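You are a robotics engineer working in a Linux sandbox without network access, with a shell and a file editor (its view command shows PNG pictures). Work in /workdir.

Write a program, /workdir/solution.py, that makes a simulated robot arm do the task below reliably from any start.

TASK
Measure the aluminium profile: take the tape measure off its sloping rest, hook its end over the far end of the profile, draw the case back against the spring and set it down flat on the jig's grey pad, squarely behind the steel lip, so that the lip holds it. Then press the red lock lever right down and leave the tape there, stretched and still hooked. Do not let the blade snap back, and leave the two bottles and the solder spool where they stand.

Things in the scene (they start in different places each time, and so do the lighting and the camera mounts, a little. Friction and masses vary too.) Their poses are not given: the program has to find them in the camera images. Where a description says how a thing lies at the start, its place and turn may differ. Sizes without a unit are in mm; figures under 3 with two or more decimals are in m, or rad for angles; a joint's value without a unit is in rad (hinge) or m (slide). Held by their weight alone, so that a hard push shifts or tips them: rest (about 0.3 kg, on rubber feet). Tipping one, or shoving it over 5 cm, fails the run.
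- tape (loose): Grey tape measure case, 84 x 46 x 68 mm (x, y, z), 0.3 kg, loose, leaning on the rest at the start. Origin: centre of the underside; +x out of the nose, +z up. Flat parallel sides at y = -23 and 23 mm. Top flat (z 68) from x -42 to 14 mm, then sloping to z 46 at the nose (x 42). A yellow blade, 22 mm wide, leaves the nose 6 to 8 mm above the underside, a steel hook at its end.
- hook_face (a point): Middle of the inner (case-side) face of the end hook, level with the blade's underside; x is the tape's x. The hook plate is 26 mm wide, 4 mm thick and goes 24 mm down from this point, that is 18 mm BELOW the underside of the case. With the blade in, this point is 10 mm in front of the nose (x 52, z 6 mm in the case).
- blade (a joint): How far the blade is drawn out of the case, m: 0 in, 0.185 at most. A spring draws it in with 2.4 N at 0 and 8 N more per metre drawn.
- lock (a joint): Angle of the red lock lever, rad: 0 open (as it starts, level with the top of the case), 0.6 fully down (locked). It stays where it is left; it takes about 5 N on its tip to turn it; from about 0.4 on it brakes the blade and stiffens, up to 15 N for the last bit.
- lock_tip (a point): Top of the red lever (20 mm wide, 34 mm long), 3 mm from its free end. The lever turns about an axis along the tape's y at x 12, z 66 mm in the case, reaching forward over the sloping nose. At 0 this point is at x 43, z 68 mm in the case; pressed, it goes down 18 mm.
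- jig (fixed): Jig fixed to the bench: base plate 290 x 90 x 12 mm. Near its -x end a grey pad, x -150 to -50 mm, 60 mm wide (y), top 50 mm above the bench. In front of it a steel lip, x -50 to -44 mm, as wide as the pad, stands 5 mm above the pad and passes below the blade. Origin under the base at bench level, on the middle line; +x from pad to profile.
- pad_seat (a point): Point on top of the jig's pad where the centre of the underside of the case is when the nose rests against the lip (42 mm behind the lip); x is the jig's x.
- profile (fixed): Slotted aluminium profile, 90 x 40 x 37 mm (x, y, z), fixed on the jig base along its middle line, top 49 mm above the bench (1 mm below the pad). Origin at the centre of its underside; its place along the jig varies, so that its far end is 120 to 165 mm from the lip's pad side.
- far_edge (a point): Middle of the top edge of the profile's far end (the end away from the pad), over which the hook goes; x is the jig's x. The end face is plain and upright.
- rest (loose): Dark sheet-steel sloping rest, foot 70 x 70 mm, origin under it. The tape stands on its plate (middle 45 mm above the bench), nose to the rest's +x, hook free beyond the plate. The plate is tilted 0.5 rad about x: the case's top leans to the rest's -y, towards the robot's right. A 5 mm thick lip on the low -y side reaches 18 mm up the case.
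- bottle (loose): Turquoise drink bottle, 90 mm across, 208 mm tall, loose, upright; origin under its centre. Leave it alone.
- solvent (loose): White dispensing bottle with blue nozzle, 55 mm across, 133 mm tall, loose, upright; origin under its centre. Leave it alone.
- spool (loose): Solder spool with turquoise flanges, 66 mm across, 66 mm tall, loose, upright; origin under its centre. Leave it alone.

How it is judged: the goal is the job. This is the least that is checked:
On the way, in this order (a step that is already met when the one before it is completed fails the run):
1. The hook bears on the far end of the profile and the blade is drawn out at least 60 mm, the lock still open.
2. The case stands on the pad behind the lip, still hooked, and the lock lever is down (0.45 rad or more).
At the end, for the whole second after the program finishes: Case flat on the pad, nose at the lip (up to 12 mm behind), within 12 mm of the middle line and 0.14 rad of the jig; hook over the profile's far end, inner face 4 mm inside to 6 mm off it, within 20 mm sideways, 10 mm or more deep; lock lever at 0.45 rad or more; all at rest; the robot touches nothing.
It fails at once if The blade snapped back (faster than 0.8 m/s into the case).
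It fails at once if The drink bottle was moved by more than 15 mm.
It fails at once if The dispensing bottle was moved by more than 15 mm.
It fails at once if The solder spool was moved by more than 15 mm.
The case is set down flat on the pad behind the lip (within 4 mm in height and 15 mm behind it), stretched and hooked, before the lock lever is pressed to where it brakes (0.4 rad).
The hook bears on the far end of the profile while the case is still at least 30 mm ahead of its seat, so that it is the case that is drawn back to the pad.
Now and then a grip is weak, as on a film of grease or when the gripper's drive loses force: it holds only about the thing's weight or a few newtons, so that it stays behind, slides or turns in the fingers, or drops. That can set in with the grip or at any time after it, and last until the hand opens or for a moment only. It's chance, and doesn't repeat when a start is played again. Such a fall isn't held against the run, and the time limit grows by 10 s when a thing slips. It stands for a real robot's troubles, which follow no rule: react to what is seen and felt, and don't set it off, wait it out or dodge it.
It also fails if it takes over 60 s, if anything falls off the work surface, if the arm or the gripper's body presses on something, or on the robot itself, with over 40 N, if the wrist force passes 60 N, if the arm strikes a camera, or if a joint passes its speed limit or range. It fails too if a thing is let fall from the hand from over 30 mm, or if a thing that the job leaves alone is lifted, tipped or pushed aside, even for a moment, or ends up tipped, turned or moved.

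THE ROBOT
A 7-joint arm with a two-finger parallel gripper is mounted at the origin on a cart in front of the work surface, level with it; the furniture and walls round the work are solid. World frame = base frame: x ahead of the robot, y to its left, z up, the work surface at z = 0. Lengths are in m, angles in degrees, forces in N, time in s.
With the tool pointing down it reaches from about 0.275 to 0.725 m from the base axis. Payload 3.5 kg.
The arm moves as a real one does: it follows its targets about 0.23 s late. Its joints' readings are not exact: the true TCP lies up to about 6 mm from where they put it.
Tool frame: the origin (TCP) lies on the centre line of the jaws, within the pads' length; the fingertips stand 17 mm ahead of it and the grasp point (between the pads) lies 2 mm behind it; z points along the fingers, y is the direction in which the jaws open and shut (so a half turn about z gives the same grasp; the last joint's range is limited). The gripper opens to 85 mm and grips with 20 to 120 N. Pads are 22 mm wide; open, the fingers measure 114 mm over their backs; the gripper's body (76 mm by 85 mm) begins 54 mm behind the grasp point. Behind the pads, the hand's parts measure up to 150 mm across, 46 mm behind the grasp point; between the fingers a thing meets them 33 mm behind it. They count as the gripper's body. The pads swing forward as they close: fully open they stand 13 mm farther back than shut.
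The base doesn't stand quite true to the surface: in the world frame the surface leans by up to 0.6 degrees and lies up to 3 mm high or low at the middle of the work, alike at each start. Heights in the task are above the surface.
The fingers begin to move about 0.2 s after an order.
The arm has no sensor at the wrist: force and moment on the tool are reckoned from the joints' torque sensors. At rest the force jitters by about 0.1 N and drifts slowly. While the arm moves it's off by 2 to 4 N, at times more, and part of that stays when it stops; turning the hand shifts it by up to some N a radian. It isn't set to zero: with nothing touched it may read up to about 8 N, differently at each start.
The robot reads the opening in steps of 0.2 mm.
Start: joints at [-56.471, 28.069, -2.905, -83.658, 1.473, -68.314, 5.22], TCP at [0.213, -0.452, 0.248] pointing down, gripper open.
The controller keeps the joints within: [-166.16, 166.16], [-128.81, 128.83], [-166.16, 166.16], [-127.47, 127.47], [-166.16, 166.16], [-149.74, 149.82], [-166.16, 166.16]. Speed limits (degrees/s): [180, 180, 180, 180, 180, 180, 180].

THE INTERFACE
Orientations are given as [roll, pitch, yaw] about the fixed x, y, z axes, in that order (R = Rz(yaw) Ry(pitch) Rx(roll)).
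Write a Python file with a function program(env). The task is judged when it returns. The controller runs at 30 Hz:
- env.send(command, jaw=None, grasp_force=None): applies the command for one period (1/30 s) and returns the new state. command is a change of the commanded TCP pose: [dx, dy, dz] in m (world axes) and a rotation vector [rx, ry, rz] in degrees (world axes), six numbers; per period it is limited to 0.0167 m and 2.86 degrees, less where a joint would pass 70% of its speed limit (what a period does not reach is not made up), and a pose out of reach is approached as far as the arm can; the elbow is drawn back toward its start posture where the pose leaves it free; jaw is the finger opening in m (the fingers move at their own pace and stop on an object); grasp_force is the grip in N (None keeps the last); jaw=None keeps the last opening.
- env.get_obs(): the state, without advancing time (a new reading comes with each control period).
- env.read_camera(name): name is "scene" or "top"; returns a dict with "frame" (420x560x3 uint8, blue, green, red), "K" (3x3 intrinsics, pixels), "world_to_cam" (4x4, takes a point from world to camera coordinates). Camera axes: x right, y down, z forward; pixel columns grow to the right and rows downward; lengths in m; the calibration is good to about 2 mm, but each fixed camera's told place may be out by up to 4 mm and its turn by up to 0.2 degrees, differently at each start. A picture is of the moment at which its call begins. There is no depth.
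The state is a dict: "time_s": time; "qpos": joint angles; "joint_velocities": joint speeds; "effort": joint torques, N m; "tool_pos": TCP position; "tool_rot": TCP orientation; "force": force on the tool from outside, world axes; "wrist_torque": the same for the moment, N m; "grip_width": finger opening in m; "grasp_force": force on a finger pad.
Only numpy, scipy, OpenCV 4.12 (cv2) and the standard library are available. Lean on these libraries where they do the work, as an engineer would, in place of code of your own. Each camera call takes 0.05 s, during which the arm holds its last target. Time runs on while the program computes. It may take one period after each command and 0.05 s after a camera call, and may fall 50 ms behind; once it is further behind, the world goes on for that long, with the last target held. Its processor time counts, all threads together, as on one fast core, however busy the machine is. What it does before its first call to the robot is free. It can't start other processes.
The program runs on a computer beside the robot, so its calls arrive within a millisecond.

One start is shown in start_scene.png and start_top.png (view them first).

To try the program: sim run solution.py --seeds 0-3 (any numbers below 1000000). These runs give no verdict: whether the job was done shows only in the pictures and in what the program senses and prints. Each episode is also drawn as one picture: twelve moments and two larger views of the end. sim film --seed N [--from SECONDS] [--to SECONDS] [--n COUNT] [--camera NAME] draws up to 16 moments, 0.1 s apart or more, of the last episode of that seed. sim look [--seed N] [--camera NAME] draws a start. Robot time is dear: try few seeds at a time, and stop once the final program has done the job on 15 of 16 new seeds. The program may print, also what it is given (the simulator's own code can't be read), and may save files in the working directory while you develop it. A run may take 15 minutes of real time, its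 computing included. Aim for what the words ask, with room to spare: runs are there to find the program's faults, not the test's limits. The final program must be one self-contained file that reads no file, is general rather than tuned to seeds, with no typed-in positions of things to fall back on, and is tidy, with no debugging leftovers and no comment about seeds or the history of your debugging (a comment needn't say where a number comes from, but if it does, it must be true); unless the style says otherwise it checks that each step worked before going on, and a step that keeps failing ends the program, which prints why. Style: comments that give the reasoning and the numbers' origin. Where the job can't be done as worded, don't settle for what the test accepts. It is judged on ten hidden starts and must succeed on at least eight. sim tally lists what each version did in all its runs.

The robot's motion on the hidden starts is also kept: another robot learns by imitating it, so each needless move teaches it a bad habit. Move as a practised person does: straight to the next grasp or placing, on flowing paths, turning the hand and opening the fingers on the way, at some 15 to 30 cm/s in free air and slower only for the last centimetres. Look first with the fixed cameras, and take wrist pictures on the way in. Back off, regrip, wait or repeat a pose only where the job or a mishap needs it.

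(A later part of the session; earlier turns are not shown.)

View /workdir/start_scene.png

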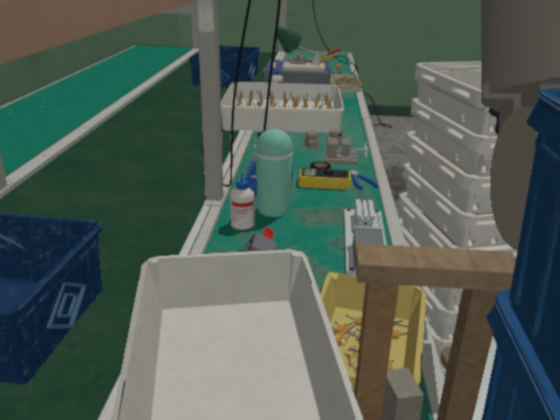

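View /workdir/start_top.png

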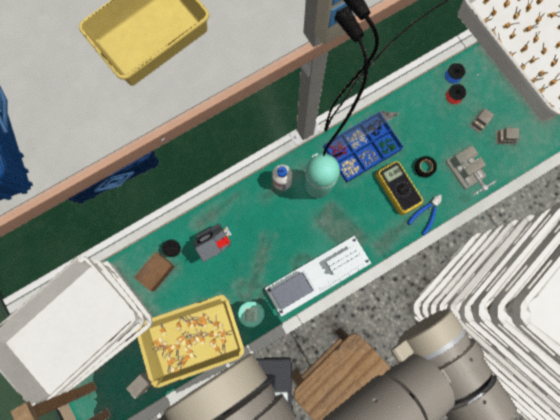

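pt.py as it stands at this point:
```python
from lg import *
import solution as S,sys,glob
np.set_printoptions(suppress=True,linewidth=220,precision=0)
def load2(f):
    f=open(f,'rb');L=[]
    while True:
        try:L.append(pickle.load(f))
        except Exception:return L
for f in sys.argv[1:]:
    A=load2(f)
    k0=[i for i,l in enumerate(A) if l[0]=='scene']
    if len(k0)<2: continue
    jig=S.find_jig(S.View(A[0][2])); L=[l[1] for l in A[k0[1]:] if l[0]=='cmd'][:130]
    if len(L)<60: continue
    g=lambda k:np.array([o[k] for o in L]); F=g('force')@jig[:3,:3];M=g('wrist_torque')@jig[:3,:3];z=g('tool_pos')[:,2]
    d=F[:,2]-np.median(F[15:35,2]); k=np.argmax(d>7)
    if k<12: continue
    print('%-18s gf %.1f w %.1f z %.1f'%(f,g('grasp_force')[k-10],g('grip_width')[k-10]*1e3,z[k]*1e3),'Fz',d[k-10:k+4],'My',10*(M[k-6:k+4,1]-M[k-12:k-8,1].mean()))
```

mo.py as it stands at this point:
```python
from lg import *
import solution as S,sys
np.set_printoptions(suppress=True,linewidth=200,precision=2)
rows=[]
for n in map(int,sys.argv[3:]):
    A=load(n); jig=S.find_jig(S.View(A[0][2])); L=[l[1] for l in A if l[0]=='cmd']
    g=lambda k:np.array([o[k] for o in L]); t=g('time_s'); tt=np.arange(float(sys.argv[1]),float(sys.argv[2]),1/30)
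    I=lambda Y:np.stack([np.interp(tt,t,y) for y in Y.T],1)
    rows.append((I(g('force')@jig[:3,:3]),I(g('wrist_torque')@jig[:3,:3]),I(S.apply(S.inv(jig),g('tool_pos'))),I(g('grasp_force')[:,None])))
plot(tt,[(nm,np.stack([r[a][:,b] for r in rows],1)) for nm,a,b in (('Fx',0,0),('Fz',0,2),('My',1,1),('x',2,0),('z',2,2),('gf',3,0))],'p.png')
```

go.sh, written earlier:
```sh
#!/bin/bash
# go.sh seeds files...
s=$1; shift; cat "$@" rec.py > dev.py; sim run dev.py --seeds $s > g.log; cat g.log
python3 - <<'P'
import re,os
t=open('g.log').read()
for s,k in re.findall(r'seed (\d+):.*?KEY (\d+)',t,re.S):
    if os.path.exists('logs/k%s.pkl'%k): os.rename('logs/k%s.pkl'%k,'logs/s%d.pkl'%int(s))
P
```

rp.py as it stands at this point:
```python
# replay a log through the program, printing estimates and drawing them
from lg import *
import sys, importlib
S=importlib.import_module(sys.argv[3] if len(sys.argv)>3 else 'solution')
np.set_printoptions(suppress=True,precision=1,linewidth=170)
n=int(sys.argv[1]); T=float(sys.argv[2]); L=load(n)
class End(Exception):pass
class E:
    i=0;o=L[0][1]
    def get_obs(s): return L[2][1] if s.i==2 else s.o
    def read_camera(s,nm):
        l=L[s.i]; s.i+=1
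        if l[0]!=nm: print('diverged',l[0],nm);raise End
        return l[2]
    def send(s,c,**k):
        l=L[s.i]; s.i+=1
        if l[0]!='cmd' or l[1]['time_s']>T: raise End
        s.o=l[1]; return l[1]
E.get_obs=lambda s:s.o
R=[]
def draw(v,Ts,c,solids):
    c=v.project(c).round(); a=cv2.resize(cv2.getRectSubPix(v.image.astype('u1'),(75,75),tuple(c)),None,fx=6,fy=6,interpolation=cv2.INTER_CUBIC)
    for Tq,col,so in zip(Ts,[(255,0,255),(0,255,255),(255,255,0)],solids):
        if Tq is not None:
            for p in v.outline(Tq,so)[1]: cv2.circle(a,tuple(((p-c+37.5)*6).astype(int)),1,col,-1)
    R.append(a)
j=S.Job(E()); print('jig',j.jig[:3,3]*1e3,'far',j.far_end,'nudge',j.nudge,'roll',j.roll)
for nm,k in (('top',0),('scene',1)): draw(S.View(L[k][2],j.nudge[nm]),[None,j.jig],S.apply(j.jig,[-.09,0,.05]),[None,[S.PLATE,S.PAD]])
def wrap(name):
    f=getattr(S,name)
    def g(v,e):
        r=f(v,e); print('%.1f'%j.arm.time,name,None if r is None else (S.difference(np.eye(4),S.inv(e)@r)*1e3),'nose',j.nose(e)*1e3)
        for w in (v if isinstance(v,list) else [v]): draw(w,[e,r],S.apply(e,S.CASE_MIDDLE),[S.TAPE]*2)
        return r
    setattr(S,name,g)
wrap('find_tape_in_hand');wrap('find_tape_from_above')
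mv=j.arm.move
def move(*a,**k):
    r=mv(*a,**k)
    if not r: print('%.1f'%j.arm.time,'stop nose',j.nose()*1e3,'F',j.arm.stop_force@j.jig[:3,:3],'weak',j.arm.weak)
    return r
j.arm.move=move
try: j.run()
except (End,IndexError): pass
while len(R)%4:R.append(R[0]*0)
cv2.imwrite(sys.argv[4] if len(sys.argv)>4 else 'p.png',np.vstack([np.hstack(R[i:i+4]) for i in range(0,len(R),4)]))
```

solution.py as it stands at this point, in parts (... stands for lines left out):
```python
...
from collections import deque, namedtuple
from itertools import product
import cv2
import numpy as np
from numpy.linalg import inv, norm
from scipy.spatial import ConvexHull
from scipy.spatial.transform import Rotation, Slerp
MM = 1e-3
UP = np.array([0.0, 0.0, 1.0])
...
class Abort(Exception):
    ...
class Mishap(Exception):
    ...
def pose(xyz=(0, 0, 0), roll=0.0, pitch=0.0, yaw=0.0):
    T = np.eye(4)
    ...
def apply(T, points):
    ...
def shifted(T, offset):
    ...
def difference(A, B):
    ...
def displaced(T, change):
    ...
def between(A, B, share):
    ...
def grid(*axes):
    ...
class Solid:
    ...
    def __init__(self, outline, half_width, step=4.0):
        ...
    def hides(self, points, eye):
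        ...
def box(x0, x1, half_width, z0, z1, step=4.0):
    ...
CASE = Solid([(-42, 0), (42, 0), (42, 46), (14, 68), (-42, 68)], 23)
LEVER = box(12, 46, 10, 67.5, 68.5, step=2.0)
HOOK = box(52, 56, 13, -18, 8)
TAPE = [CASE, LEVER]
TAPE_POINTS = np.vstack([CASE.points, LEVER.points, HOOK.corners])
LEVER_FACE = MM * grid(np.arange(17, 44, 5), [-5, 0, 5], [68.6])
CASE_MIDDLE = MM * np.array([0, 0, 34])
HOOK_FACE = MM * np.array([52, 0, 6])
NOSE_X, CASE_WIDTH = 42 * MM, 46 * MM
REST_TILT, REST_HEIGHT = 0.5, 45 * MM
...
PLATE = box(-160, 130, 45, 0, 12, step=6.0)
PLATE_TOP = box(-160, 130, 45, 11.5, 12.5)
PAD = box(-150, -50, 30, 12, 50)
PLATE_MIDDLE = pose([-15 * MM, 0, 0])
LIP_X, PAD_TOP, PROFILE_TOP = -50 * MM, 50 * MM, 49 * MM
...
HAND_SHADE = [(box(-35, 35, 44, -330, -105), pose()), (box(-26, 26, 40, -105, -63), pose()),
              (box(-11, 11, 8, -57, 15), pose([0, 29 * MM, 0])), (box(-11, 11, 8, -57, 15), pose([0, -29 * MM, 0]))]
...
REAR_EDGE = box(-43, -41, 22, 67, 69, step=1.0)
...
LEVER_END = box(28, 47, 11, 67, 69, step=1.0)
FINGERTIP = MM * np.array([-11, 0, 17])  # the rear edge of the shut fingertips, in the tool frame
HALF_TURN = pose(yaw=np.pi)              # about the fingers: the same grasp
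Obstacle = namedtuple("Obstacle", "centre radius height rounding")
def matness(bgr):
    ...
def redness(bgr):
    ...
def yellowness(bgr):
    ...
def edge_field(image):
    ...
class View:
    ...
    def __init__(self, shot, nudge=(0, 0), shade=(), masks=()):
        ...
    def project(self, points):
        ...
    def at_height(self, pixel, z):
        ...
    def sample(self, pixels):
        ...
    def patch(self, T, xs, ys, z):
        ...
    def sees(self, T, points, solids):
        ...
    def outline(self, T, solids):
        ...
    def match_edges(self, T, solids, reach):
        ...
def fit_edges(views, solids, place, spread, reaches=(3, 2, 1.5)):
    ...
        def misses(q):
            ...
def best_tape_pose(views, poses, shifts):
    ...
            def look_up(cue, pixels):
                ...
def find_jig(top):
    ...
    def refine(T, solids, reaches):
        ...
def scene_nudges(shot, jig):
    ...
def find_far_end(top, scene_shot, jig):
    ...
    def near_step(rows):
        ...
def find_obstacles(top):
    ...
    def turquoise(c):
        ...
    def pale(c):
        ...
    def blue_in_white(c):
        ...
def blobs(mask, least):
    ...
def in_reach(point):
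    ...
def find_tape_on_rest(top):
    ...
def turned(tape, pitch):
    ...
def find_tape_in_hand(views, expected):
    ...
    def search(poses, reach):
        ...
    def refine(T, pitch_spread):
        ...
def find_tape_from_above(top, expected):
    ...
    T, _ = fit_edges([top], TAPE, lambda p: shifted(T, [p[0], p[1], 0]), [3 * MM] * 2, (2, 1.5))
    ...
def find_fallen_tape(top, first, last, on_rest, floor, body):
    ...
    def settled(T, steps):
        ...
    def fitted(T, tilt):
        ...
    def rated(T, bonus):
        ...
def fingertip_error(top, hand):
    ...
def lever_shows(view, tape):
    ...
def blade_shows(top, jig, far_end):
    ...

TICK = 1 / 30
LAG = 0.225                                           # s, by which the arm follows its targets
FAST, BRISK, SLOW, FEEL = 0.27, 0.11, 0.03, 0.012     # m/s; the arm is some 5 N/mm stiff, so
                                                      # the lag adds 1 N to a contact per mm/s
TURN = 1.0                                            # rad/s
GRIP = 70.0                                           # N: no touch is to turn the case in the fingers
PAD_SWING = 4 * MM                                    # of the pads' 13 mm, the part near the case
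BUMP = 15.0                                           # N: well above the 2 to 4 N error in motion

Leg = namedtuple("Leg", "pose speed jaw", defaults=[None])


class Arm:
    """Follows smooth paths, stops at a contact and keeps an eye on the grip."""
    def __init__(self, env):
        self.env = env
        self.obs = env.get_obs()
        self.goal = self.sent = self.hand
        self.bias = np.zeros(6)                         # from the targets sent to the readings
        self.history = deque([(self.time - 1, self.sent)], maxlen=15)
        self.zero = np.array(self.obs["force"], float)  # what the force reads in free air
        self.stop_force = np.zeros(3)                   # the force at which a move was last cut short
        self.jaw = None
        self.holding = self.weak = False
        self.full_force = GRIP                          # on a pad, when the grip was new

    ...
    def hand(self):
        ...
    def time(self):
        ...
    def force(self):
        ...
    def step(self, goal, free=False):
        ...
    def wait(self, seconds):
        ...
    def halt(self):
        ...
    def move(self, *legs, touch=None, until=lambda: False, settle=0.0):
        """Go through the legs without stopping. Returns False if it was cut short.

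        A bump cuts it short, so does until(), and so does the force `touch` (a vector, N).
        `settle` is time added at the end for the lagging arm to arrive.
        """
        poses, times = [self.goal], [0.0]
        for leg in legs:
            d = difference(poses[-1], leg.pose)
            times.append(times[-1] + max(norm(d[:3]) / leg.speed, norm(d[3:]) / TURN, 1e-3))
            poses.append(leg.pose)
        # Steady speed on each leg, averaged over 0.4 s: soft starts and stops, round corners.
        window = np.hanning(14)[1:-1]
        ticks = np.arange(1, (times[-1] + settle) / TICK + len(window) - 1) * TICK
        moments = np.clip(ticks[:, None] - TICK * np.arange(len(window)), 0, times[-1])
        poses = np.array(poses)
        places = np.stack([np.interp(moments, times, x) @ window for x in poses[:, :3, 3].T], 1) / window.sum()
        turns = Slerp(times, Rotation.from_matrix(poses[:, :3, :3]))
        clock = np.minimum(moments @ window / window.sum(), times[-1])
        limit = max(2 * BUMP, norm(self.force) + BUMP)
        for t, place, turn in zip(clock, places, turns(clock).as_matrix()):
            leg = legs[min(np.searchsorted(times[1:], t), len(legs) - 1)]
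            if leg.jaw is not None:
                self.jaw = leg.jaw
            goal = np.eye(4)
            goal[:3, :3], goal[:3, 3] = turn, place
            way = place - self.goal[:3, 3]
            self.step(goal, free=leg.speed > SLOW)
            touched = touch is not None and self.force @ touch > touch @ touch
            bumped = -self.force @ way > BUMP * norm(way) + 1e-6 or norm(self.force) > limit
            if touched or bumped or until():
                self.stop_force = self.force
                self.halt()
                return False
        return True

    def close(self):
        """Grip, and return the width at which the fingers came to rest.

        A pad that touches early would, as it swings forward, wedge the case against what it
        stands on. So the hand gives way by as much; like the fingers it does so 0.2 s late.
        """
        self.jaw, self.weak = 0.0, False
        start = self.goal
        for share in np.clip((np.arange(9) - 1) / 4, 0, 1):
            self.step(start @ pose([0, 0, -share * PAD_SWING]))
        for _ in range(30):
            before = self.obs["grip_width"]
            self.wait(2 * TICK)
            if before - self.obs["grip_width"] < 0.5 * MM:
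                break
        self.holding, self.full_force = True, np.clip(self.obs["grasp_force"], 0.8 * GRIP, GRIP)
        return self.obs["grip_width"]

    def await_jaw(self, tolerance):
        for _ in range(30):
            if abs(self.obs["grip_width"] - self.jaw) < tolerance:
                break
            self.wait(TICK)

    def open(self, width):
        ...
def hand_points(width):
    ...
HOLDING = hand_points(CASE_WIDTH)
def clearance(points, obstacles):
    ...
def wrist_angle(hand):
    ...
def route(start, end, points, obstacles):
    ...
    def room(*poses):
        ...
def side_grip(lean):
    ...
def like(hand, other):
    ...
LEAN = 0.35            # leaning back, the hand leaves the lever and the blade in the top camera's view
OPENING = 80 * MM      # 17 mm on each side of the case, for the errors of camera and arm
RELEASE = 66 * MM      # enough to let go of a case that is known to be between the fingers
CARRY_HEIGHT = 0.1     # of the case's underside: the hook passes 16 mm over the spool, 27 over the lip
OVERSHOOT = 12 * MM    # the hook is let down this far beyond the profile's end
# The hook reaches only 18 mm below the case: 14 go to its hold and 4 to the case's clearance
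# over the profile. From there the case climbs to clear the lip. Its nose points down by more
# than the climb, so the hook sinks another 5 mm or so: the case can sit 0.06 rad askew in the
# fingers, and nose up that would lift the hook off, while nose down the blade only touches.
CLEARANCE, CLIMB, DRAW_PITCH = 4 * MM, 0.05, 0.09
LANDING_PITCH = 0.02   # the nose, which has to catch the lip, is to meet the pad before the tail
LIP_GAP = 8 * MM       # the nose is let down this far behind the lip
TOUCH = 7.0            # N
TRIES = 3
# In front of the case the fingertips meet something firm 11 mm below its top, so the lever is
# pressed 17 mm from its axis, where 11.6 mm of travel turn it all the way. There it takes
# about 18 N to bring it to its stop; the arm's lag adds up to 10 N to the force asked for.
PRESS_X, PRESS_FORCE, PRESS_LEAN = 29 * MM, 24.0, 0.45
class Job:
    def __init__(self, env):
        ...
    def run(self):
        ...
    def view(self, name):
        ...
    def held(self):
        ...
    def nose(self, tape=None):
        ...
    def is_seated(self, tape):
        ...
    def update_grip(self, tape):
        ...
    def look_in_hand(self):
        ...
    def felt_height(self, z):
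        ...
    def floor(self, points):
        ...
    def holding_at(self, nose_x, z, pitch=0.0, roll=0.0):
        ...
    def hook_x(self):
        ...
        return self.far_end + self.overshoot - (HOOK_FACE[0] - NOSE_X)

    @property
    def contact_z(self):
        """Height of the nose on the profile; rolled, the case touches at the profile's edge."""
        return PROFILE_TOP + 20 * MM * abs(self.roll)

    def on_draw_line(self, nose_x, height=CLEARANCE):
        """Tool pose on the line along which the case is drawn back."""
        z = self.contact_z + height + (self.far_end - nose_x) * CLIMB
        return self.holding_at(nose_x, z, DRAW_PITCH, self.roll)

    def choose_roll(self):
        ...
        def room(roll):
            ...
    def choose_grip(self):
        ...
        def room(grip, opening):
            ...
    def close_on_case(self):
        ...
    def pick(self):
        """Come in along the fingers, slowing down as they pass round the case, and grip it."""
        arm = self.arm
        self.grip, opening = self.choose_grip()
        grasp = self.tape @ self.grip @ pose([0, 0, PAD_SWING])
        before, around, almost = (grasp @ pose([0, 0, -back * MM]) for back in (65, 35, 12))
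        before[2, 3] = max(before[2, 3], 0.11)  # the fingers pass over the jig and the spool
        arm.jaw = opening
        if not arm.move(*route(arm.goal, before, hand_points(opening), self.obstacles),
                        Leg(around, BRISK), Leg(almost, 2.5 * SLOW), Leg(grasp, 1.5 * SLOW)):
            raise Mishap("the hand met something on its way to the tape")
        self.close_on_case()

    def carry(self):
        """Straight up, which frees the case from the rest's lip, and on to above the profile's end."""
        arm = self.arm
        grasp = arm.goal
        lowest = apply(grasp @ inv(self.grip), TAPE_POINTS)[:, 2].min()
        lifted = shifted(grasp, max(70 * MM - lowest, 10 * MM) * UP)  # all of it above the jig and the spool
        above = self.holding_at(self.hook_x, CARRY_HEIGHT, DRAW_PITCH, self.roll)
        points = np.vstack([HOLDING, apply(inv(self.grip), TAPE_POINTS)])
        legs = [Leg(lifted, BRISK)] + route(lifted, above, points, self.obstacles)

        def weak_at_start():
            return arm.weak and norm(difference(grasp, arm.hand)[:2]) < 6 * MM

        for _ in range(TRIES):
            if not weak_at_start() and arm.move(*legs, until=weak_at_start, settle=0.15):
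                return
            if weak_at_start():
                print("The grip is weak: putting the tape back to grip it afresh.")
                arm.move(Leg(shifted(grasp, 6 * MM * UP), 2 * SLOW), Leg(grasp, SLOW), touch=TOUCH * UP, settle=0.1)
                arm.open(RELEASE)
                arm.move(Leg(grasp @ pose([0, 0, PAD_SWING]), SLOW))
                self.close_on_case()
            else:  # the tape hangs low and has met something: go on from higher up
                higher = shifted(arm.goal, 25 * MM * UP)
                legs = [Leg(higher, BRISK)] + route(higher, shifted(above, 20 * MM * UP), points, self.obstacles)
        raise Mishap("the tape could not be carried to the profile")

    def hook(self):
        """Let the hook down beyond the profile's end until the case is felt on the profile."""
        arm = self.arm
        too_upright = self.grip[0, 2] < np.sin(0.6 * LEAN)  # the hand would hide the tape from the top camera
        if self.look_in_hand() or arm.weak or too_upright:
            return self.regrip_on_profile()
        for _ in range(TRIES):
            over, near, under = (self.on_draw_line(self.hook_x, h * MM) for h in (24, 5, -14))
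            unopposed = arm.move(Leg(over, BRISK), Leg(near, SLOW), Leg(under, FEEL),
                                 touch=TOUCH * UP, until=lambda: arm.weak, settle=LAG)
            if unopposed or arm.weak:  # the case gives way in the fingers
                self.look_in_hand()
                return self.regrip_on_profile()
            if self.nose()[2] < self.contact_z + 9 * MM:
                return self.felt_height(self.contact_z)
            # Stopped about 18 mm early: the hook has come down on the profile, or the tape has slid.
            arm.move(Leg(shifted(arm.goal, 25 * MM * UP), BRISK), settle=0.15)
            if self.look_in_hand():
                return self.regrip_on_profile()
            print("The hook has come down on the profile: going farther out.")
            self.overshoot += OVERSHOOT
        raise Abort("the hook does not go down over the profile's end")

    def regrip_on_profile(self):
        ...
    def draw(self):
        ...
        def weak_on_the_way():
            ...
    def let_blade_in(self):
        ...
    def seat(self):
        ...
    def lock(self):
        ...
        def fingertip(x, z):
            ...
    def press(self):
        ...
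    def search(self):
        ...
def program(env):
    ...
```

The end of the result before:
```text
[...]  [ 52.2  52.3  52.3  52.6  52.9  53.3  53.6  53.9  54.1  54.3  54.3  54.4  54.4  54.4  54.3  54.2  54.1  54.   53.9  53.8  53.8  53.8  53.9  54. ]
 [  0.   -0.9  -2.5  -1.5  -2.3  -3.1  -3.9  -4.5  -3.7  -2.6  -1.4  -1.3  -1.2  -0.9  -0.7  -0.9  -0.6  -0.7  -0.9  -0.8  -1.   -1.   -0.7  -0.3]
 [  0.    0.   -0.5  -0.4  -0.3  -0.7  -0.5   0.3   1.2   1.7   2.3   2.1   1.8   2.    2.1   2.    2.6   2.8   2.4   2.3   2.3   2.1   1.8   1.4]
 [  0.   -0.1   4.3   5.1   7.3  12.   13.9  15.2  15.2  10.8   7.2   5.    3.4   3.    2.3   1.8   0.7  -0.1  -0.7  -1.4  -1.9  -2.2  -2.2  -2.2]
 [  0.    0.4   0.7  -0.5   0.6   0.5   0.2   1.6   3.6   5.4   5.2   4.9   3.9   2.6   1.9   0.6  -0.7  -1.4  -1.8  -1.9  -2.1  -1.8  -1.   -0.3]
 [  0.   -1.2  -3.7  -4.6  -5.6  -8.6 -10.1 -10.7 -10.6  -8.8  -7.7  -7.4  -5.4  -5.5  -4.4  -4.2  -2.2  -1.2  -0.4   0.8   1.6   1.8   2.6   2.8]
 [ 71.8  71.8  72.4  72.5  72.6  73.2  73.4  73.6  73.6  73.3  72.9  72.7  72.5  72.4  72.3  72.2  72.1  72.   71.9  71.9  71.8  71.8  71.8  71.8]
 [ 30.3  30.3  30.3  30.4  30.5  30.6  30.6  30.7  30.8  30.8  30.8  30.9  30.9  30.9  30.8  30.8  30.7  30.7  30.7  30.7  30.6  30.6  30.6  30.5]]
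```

```bash
cd /workdir && python3 - <<'E'
s=open('solution.py').read()
s=s.replace('''# than the climb, so the hook sinks another 5 mm or so: the case can sit 0.06 rad askew in the
# fingers, and nose up that would lift the hook off, while nose down the blade only touches.
''','''# than the climb, so the hook sinks another 5 mm or so: a case that sits nose up in the fingers
# would lift the hook off, whereas nose down the blade only comes to rest on the profile.
''')
s=s.replace('''LANDING_PITCH = 0.02   # the nose, which has to catch the lip, is to meet the pad before the tail
''','''# The case lands nose first, as it is the nose's height that counts, but only just: the touch
# can turn it in the fingers until it lies flat.
LANDING_PITCH = 0.02
''')
s=s.replace('''    def on_draw_line(self, nose_x, height=CLEARANCE):''','''    def over_end(self, z):
        """Tool pose for letting the hook down, with the nose at height z."""
        return self.holding_at(self.hook_x, z, LANDING_PITCH, self.roll)

    def on_draw_line(self, nose_x):''')
s=s.replace("z = self.contact_z + height + (","z = self.contact_z + CLEARANCE + (")
s=s.replace("above = self.holding_at(self.hook_x, CARRY_HEIGHT, DRAW_PITCH, self.roll)","above = self.over_end(CARRY_HEIGHT)")
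s=s.replace("(self.on_draw_line(self.hook_x, h * MM) for h in (24, 5, -14))","(self.over_end(self.contact_z + h * MM) for h in (24, 6, -14))")
open('solution.py','w').write(s)
E
awk 'length>120' solution.py; ./go.sh 105,9,114 solution.py; sim tally | tail -2; for n in 105 9 114; do python3 rp.py $n 60 solution /tmp/x.png; done; python3 pt.py logs/s105.pkl logs/s9.pkl logs/s114.pkl
```

```text
seed 105: ran (22.48 s, 0.18 s of it while the program computed)
  peaks (forces smoothed over 0.04 s; joint_speed as a share of its limit): {'wrist_N': 29.59, 'joint_speed': 0.34}
  printed:
    KEY 48565
    The grip is weak: putting the tape back to grip it afresh.
    Done: hooked, seated -1 mm from the middle line, lever pressed 14.9 mm to its stop.
seed 9: ran (20.35 s, 0.15 s of it while the program computed)
  peaks (forces smoothed over 0.04 s; joint_speed as a share of its limit): {'wrist_N': 24.85, 'joint_speed': 0.31}
  printed:
    KEY 29554
    Done: hooked, seated -2 mm from the middle line, lever pressed 12.7 mm to its stop.
seed 114: ran (23.37 s, 0.17 s of it while the program computed)
  peaks (forces smoothed over 0.04 s; joint_speed as a share of its limit): {'wrist_N': 38.64, 'joint_speed': 0.53}
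  printed:
    KEY 90031
    The lip was not felt: setting the case down farther back and more nose down.
    Done: hooked, seated -1 mm from the middle line, lever pressed 15.2 mm to its stop.
seed 9 drawn, picture: /workdir/pics/film_123_9.png
seed 105 drawn, picture: /workdir/pics/film_123_105.png
seed 114 drawn, picture: /workdir/pics/film_123_114.png
3 run
archived 18
version 27, dev.py: 3 runs, on seeds 9,105,114; peak wrist force 39 N, highest fall 0 mm, largest shift of a thing to be left alone 7 mm
The program as it stands hasn't run.
jig [ 541.  -211.7    0. ] far 0.09 nudge {'top': (0, 0), 'scene': array([ 2.2, -3.2])} roll 0.0
4.7 stop nose [-183.2  217.8   45.7] F [ 0.2 -0.  -3.3] weak True
The grip is weak: putting the tape back to grip it afresh.
8.7 find_tape_in_hand [-5.4  3.5  7.2 -0.  -0.   0. ] nose [81.9  5.  98.1]
11.0 stop nose [95.3 -3.  48.9] F [-0.5 -2.   7.1] weak False
13.3 find_tape_from_above [-1.9  0.4 -0.2 -0.   0.   0. ] nose [-54.1  -0.1  60.1]
15.0 stop nose [-57.5  -0.7  49.6] F [-2.9 -2.1  8.8] weak False
16.0 stop nose [-52.8  -1.5  51.4] F [-8.4 -0.8  2. ] weak False
Done: hooked, seated -1 mm from the middle line, lever pressed 14.9 mm to its stop.
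jig [ 577.4 -195.9    0. ] far 0.10300000000000001 nudge {'top': (0, 0), 'scene': array([2.9, 0.8])} roll 0.12
6.0 find_tape_in_hand [ 2.3  4.4  3.2 -0.   0.1 -0. ] nose [94.9  4.  98. ]
8.3 stop nose [110.1  -2.8  50.7] F [-1.4 -1.5  7.8] weak False
10.8 find_tape_from_above [-2.9 -0.4 -0.2  0.   0.   0. ] nose [-54.   -0.   63.1]
12.9 stop nose [-56.1   0.5  48.5] F [-1.8 -1.7  8.5] weak False
14.0 stop nose [-51.3  -2.   49.3] F [-7.4 -1.4  0.2] weak False
Done: hooked, seated -2 mm from the middle line, lever pressed 12.7 mm to its stop.
jig [ 465.8 -183.6    0. ] far 0.098 nudge {'top': (0, 0), 'scene': array([-4.,  1.])} roll 0.0
5.7 find_tape_in_hand [  5.4 -10.    2.4   0.    0.    0. ] nose [91.8  7.4 98.5]
8.0 stop nose [103.8  -2.   52.1] F [-3.7 -1.5 11.5] weak False
10.5 find_tape_from_above [-1.6  1.6 -0.1 -0.   0.   0. ] nose [-54.7   0.1  60.4]
12.4 stop nose [-56.8  -0.4  48.5] F [-1.4  1.4  8.3] weak False
13.8 find_tape_in_hand [-0.  -0.5  3.7 -0.  -0.1  0. ] nose [-44.4  -1.2  50.2]
The lip was not felt: setting the case down farther back and more nose down.
15.9 stop nose [-61.7   0.1  49.6] F [-2.3 -0.4 12. ] weak False
17.1 stop nose [-55.3  -0.8  50.9] F [-8.8 -1.2  2.1] weak False
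Done: hooked, seated -1 mm from the middle line, lever pressed 15.2 mm to its stop.
logs/s105.pkl      gf 71.1 w 45.3 z 92.7 Fz [ 0.  0.  1.  1.  1.  4.  4.  5.  5.  6.  8. 11. 14. 14.] My [-0. -3. -2. -3. -3. -3. -4. -3. -3. -4.]
logs/s9.pkl        gf 71.9 w 45.3 z 97.9 Fz [ 0.  0.  0.  0.  0.  0.  0.  1.  4.  5.  7. 10. 12. 14.] My [-0. -0. -0. -1. -3. -3. -5. -7. -8. -9.]
logs/s114.pkl      gf 72.1 w 45.3 z 99.3 Fz [-0.  0.  0.  0.  0.  0.  4.  5.  5.  5. 11. 14. 15. 14.] My [ 0. -0. -2. -3. -3. -3. -4. -3. -4. -4.]
```

```bash
cd /workdir && python3 rp.py 114 60 solution p1.png >/dev/null; cp arch/15/s114.pkl logs/s1114.pkl; python3 mo.py 7.3 22 114
```

View /workdir/p.png

View /workdir/p1.png

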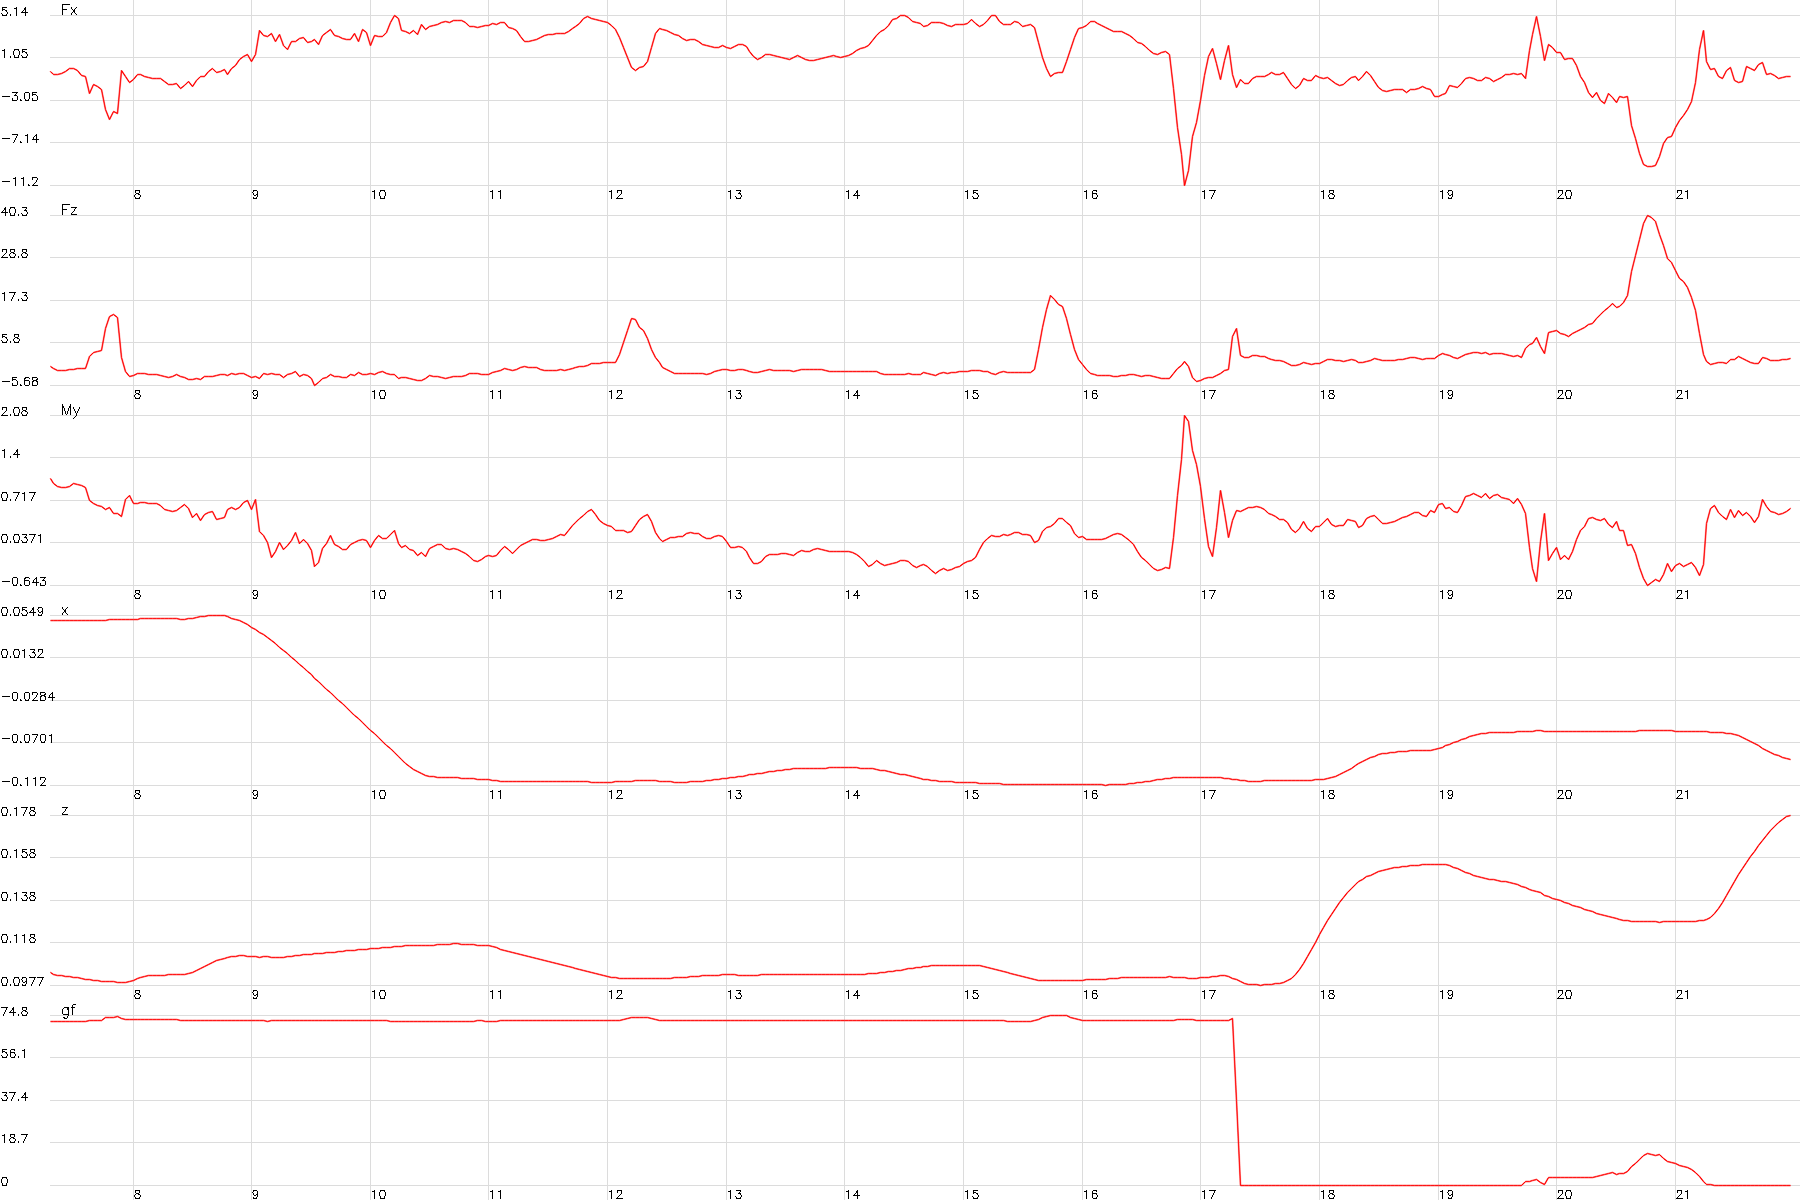

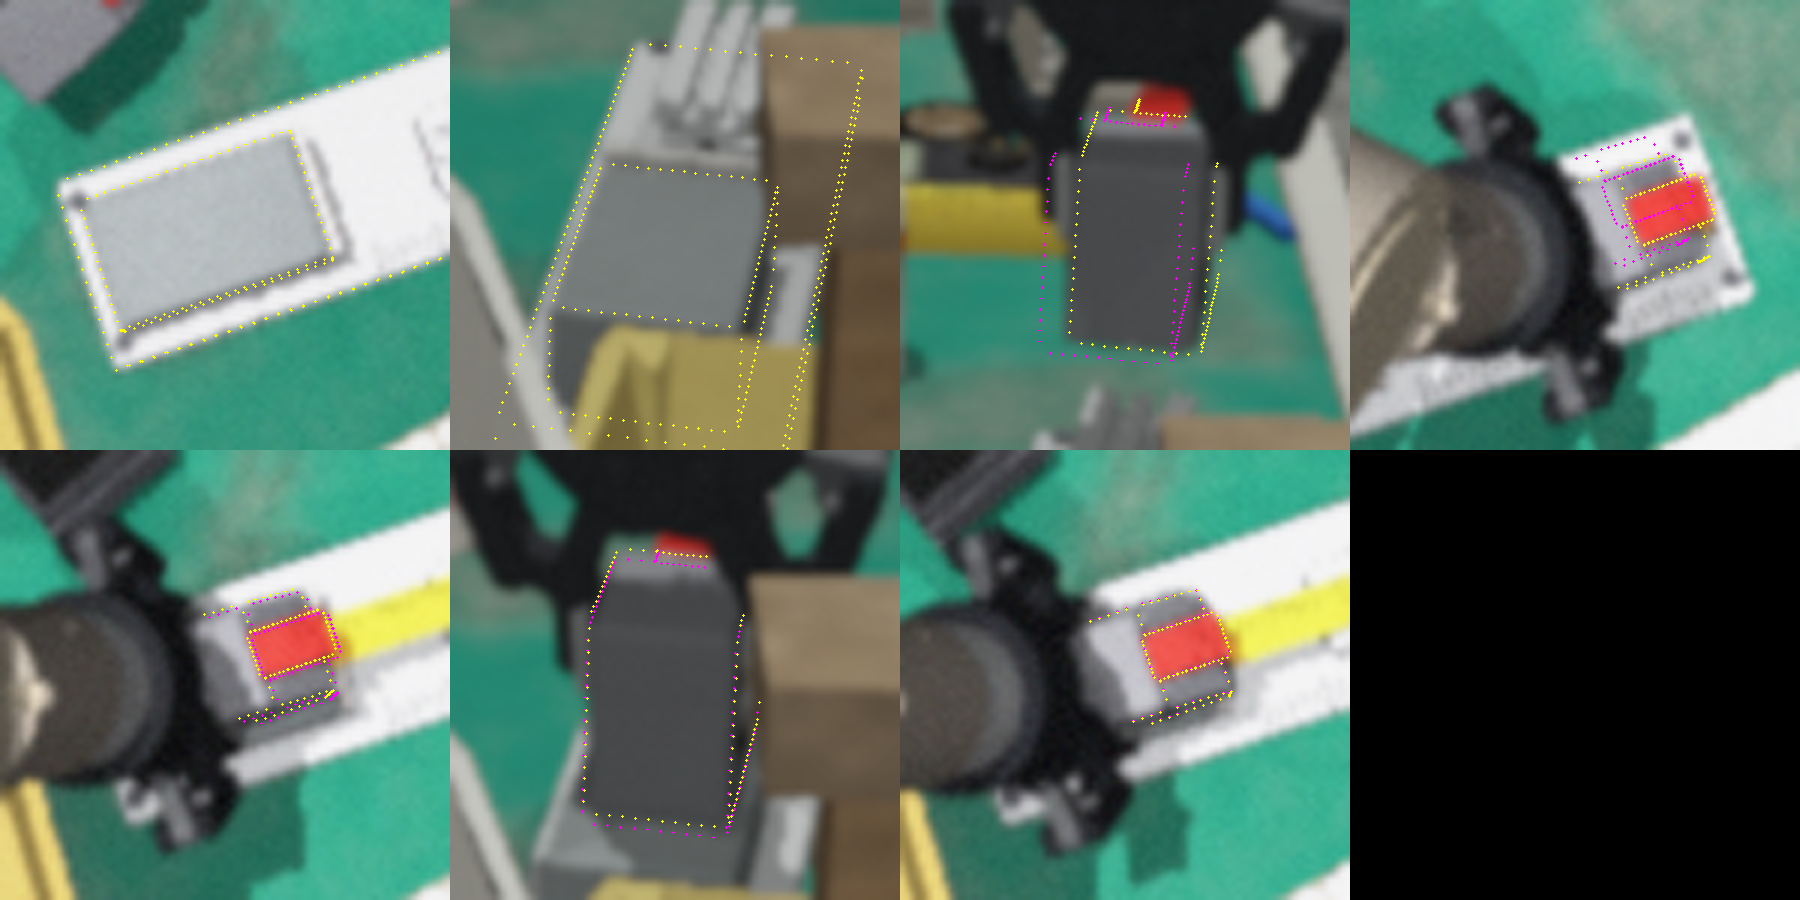

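```bash
cd /workdir && python3 - <<'E'
s=open('solution.py').read()
a=s.index('        """Grip, and return the width'); b=s.index("        for _ in range(30):\n            before")
s=s[:a]+'''        """Grip, and return the width at which the fingers came to rest."""
        self.jaw, self.weak = 0.0, False
        self.wait(0.3)  # the fingers start 0.2 s late
'''+s[b:]
s=s.replace("PAD_SWING = 4 * MM                                    # of the pads' 13 mm, the part near the case\n","")
s=s.replace(" @ pose([0, 0, PAD_SWING])","")
s=s.replace("LANDING_PITCH = 0.02","LANDING_PITCH = 0.03")
s=s.replace("        self.stop_force = np.zeros(3)                   # the force at which a move was last cut short\n","")
s=s.replace("                self.stop_force = self.force\n","")
open('solution.py','w').write(s)
r=open('rp.py').read().replace(",'F',j.arm.stop_force@j.jig[:3,:3]","");open('rp.py','w').write(r)
E
grep -n "SWING\|stop_force" solution.py; ./go.sh 105,114 solution.py; sim tally | tail -2; for n in 105 114; do python3 rp.py $n 60 solution /tmp/x.png; done; python3 pt.py logs/s105.pkl logs/s114.pkl; python3 mo.py 7.3 20 105 114
```

View /workdir/p.png

```text
seed 105: ran (22.56 s, 0.36 s of it while the program computed)
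  peaks (forces smoothed over 0.04 s; joint_speed as a share of its limit): {'wrist_N': 30.03, 'joint_speed': 0.34}
  printed:
    KEY 48565
    The grip is weak: putting the tape back to grip it afresh.
    Done: hooked, seated -1 mm from the middle line, lever pressed 12.2 mm to its stop.
seed 114: ran (20.16 s, 0.36 s of it while the program computed)
  peaks (forces smoothed over 0.04 s; joint_speed as a share of its limit): {'wrist_N': 43.38, 'joint_speed': 0.53}
  printed:
    KEY 90031
    Done: hooked, seated -2 mm from the middle line, lever pressed 12.1 mm to its stop.
seed 105 drawn, picture: /workdir/pics/film_125_105.png
seed 114 drawn, picture: /workdir/pics/film_125_114.png
2 run
archived 19
version 28, dev.py: 2 runs, on seeds 105,114; peak wrist force 43 N, highest fall 0 mm, largest shift of a thing to be left alone 6 mm
The program as it stands hasn't run.
jig [ 541.  -211.7    0. ] far 0.09 nudge {'top': (0, 0), 'scene': array([ 2.2, -3.2])} roll 0.0
4.9 stop nose [-182.3  217.7   45. ] weak True
The grip is weak: putting the tape back to grip it afresh.
8.8 find_tape_in_hand [-3.6  3.3  6.1 -0.   0.2  0. ] nose [81.8  5.  98.1]
10.9 stop nose [96.1 -3.2 51.3] weak False
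13.2 find_tape_from_above [-1.4  0.1 -0.1 -0.  -0.   0. ] nose [-55.  -0.  60.]
14.9 stop nose [-57.1  -0.1  48.6] weak False
16.1 stop nose [-50.6  -1.1  50. ] weak False
Done: hooked, seated -1 mm from the middle line, lever pressed 12.2 mm to its stop.
jig [ 465.8 -183.6    0. ] far 0.098 nudge {'top': (0, 0), 'scene': array([-4.,  1.])} roll 0.0
5.9 find_tape_in_hand [  5.7 -10.1   0.6  -0.    0.1   0. ] nose [91.9  7.3 98.2]
8.2 stop nose [103.9  -2.2  52.1] weak False
10.7 find_tape_from_above [-0.7  1.6 -0.1  0.  -0.  -0. ] nose [-55.    0.   60.4]
12.7 stop nose [-57.2  -0.4  46.8] weak False
13.8 stop nose [-50.8  -1.8  48.1] weak False
Done: hooked, seated -2 mm from the middle line, lever pressed 12.1 mm to its stop.
logs/s105.pkl      gf 71.8 w 45.3 z 96.6 Fz [ 1.  1.  1.  0.  0.  0.  1.  1.  6.  7. 11. 12. 13. 14.] My [ 0. -0. -0.  0. -4. -4. -6. -7. -7. -8.]
logs/s114.pkl      gf 71.8 w 45.3 z 101.3 Fz [ 0.  0.  0.  0.  0.  0. -0.  4.  5.  7. 10. 13. 13.  5.] My [-0. -0. -0. -3. -4. -6. -8. -9. -9. -9.]
```

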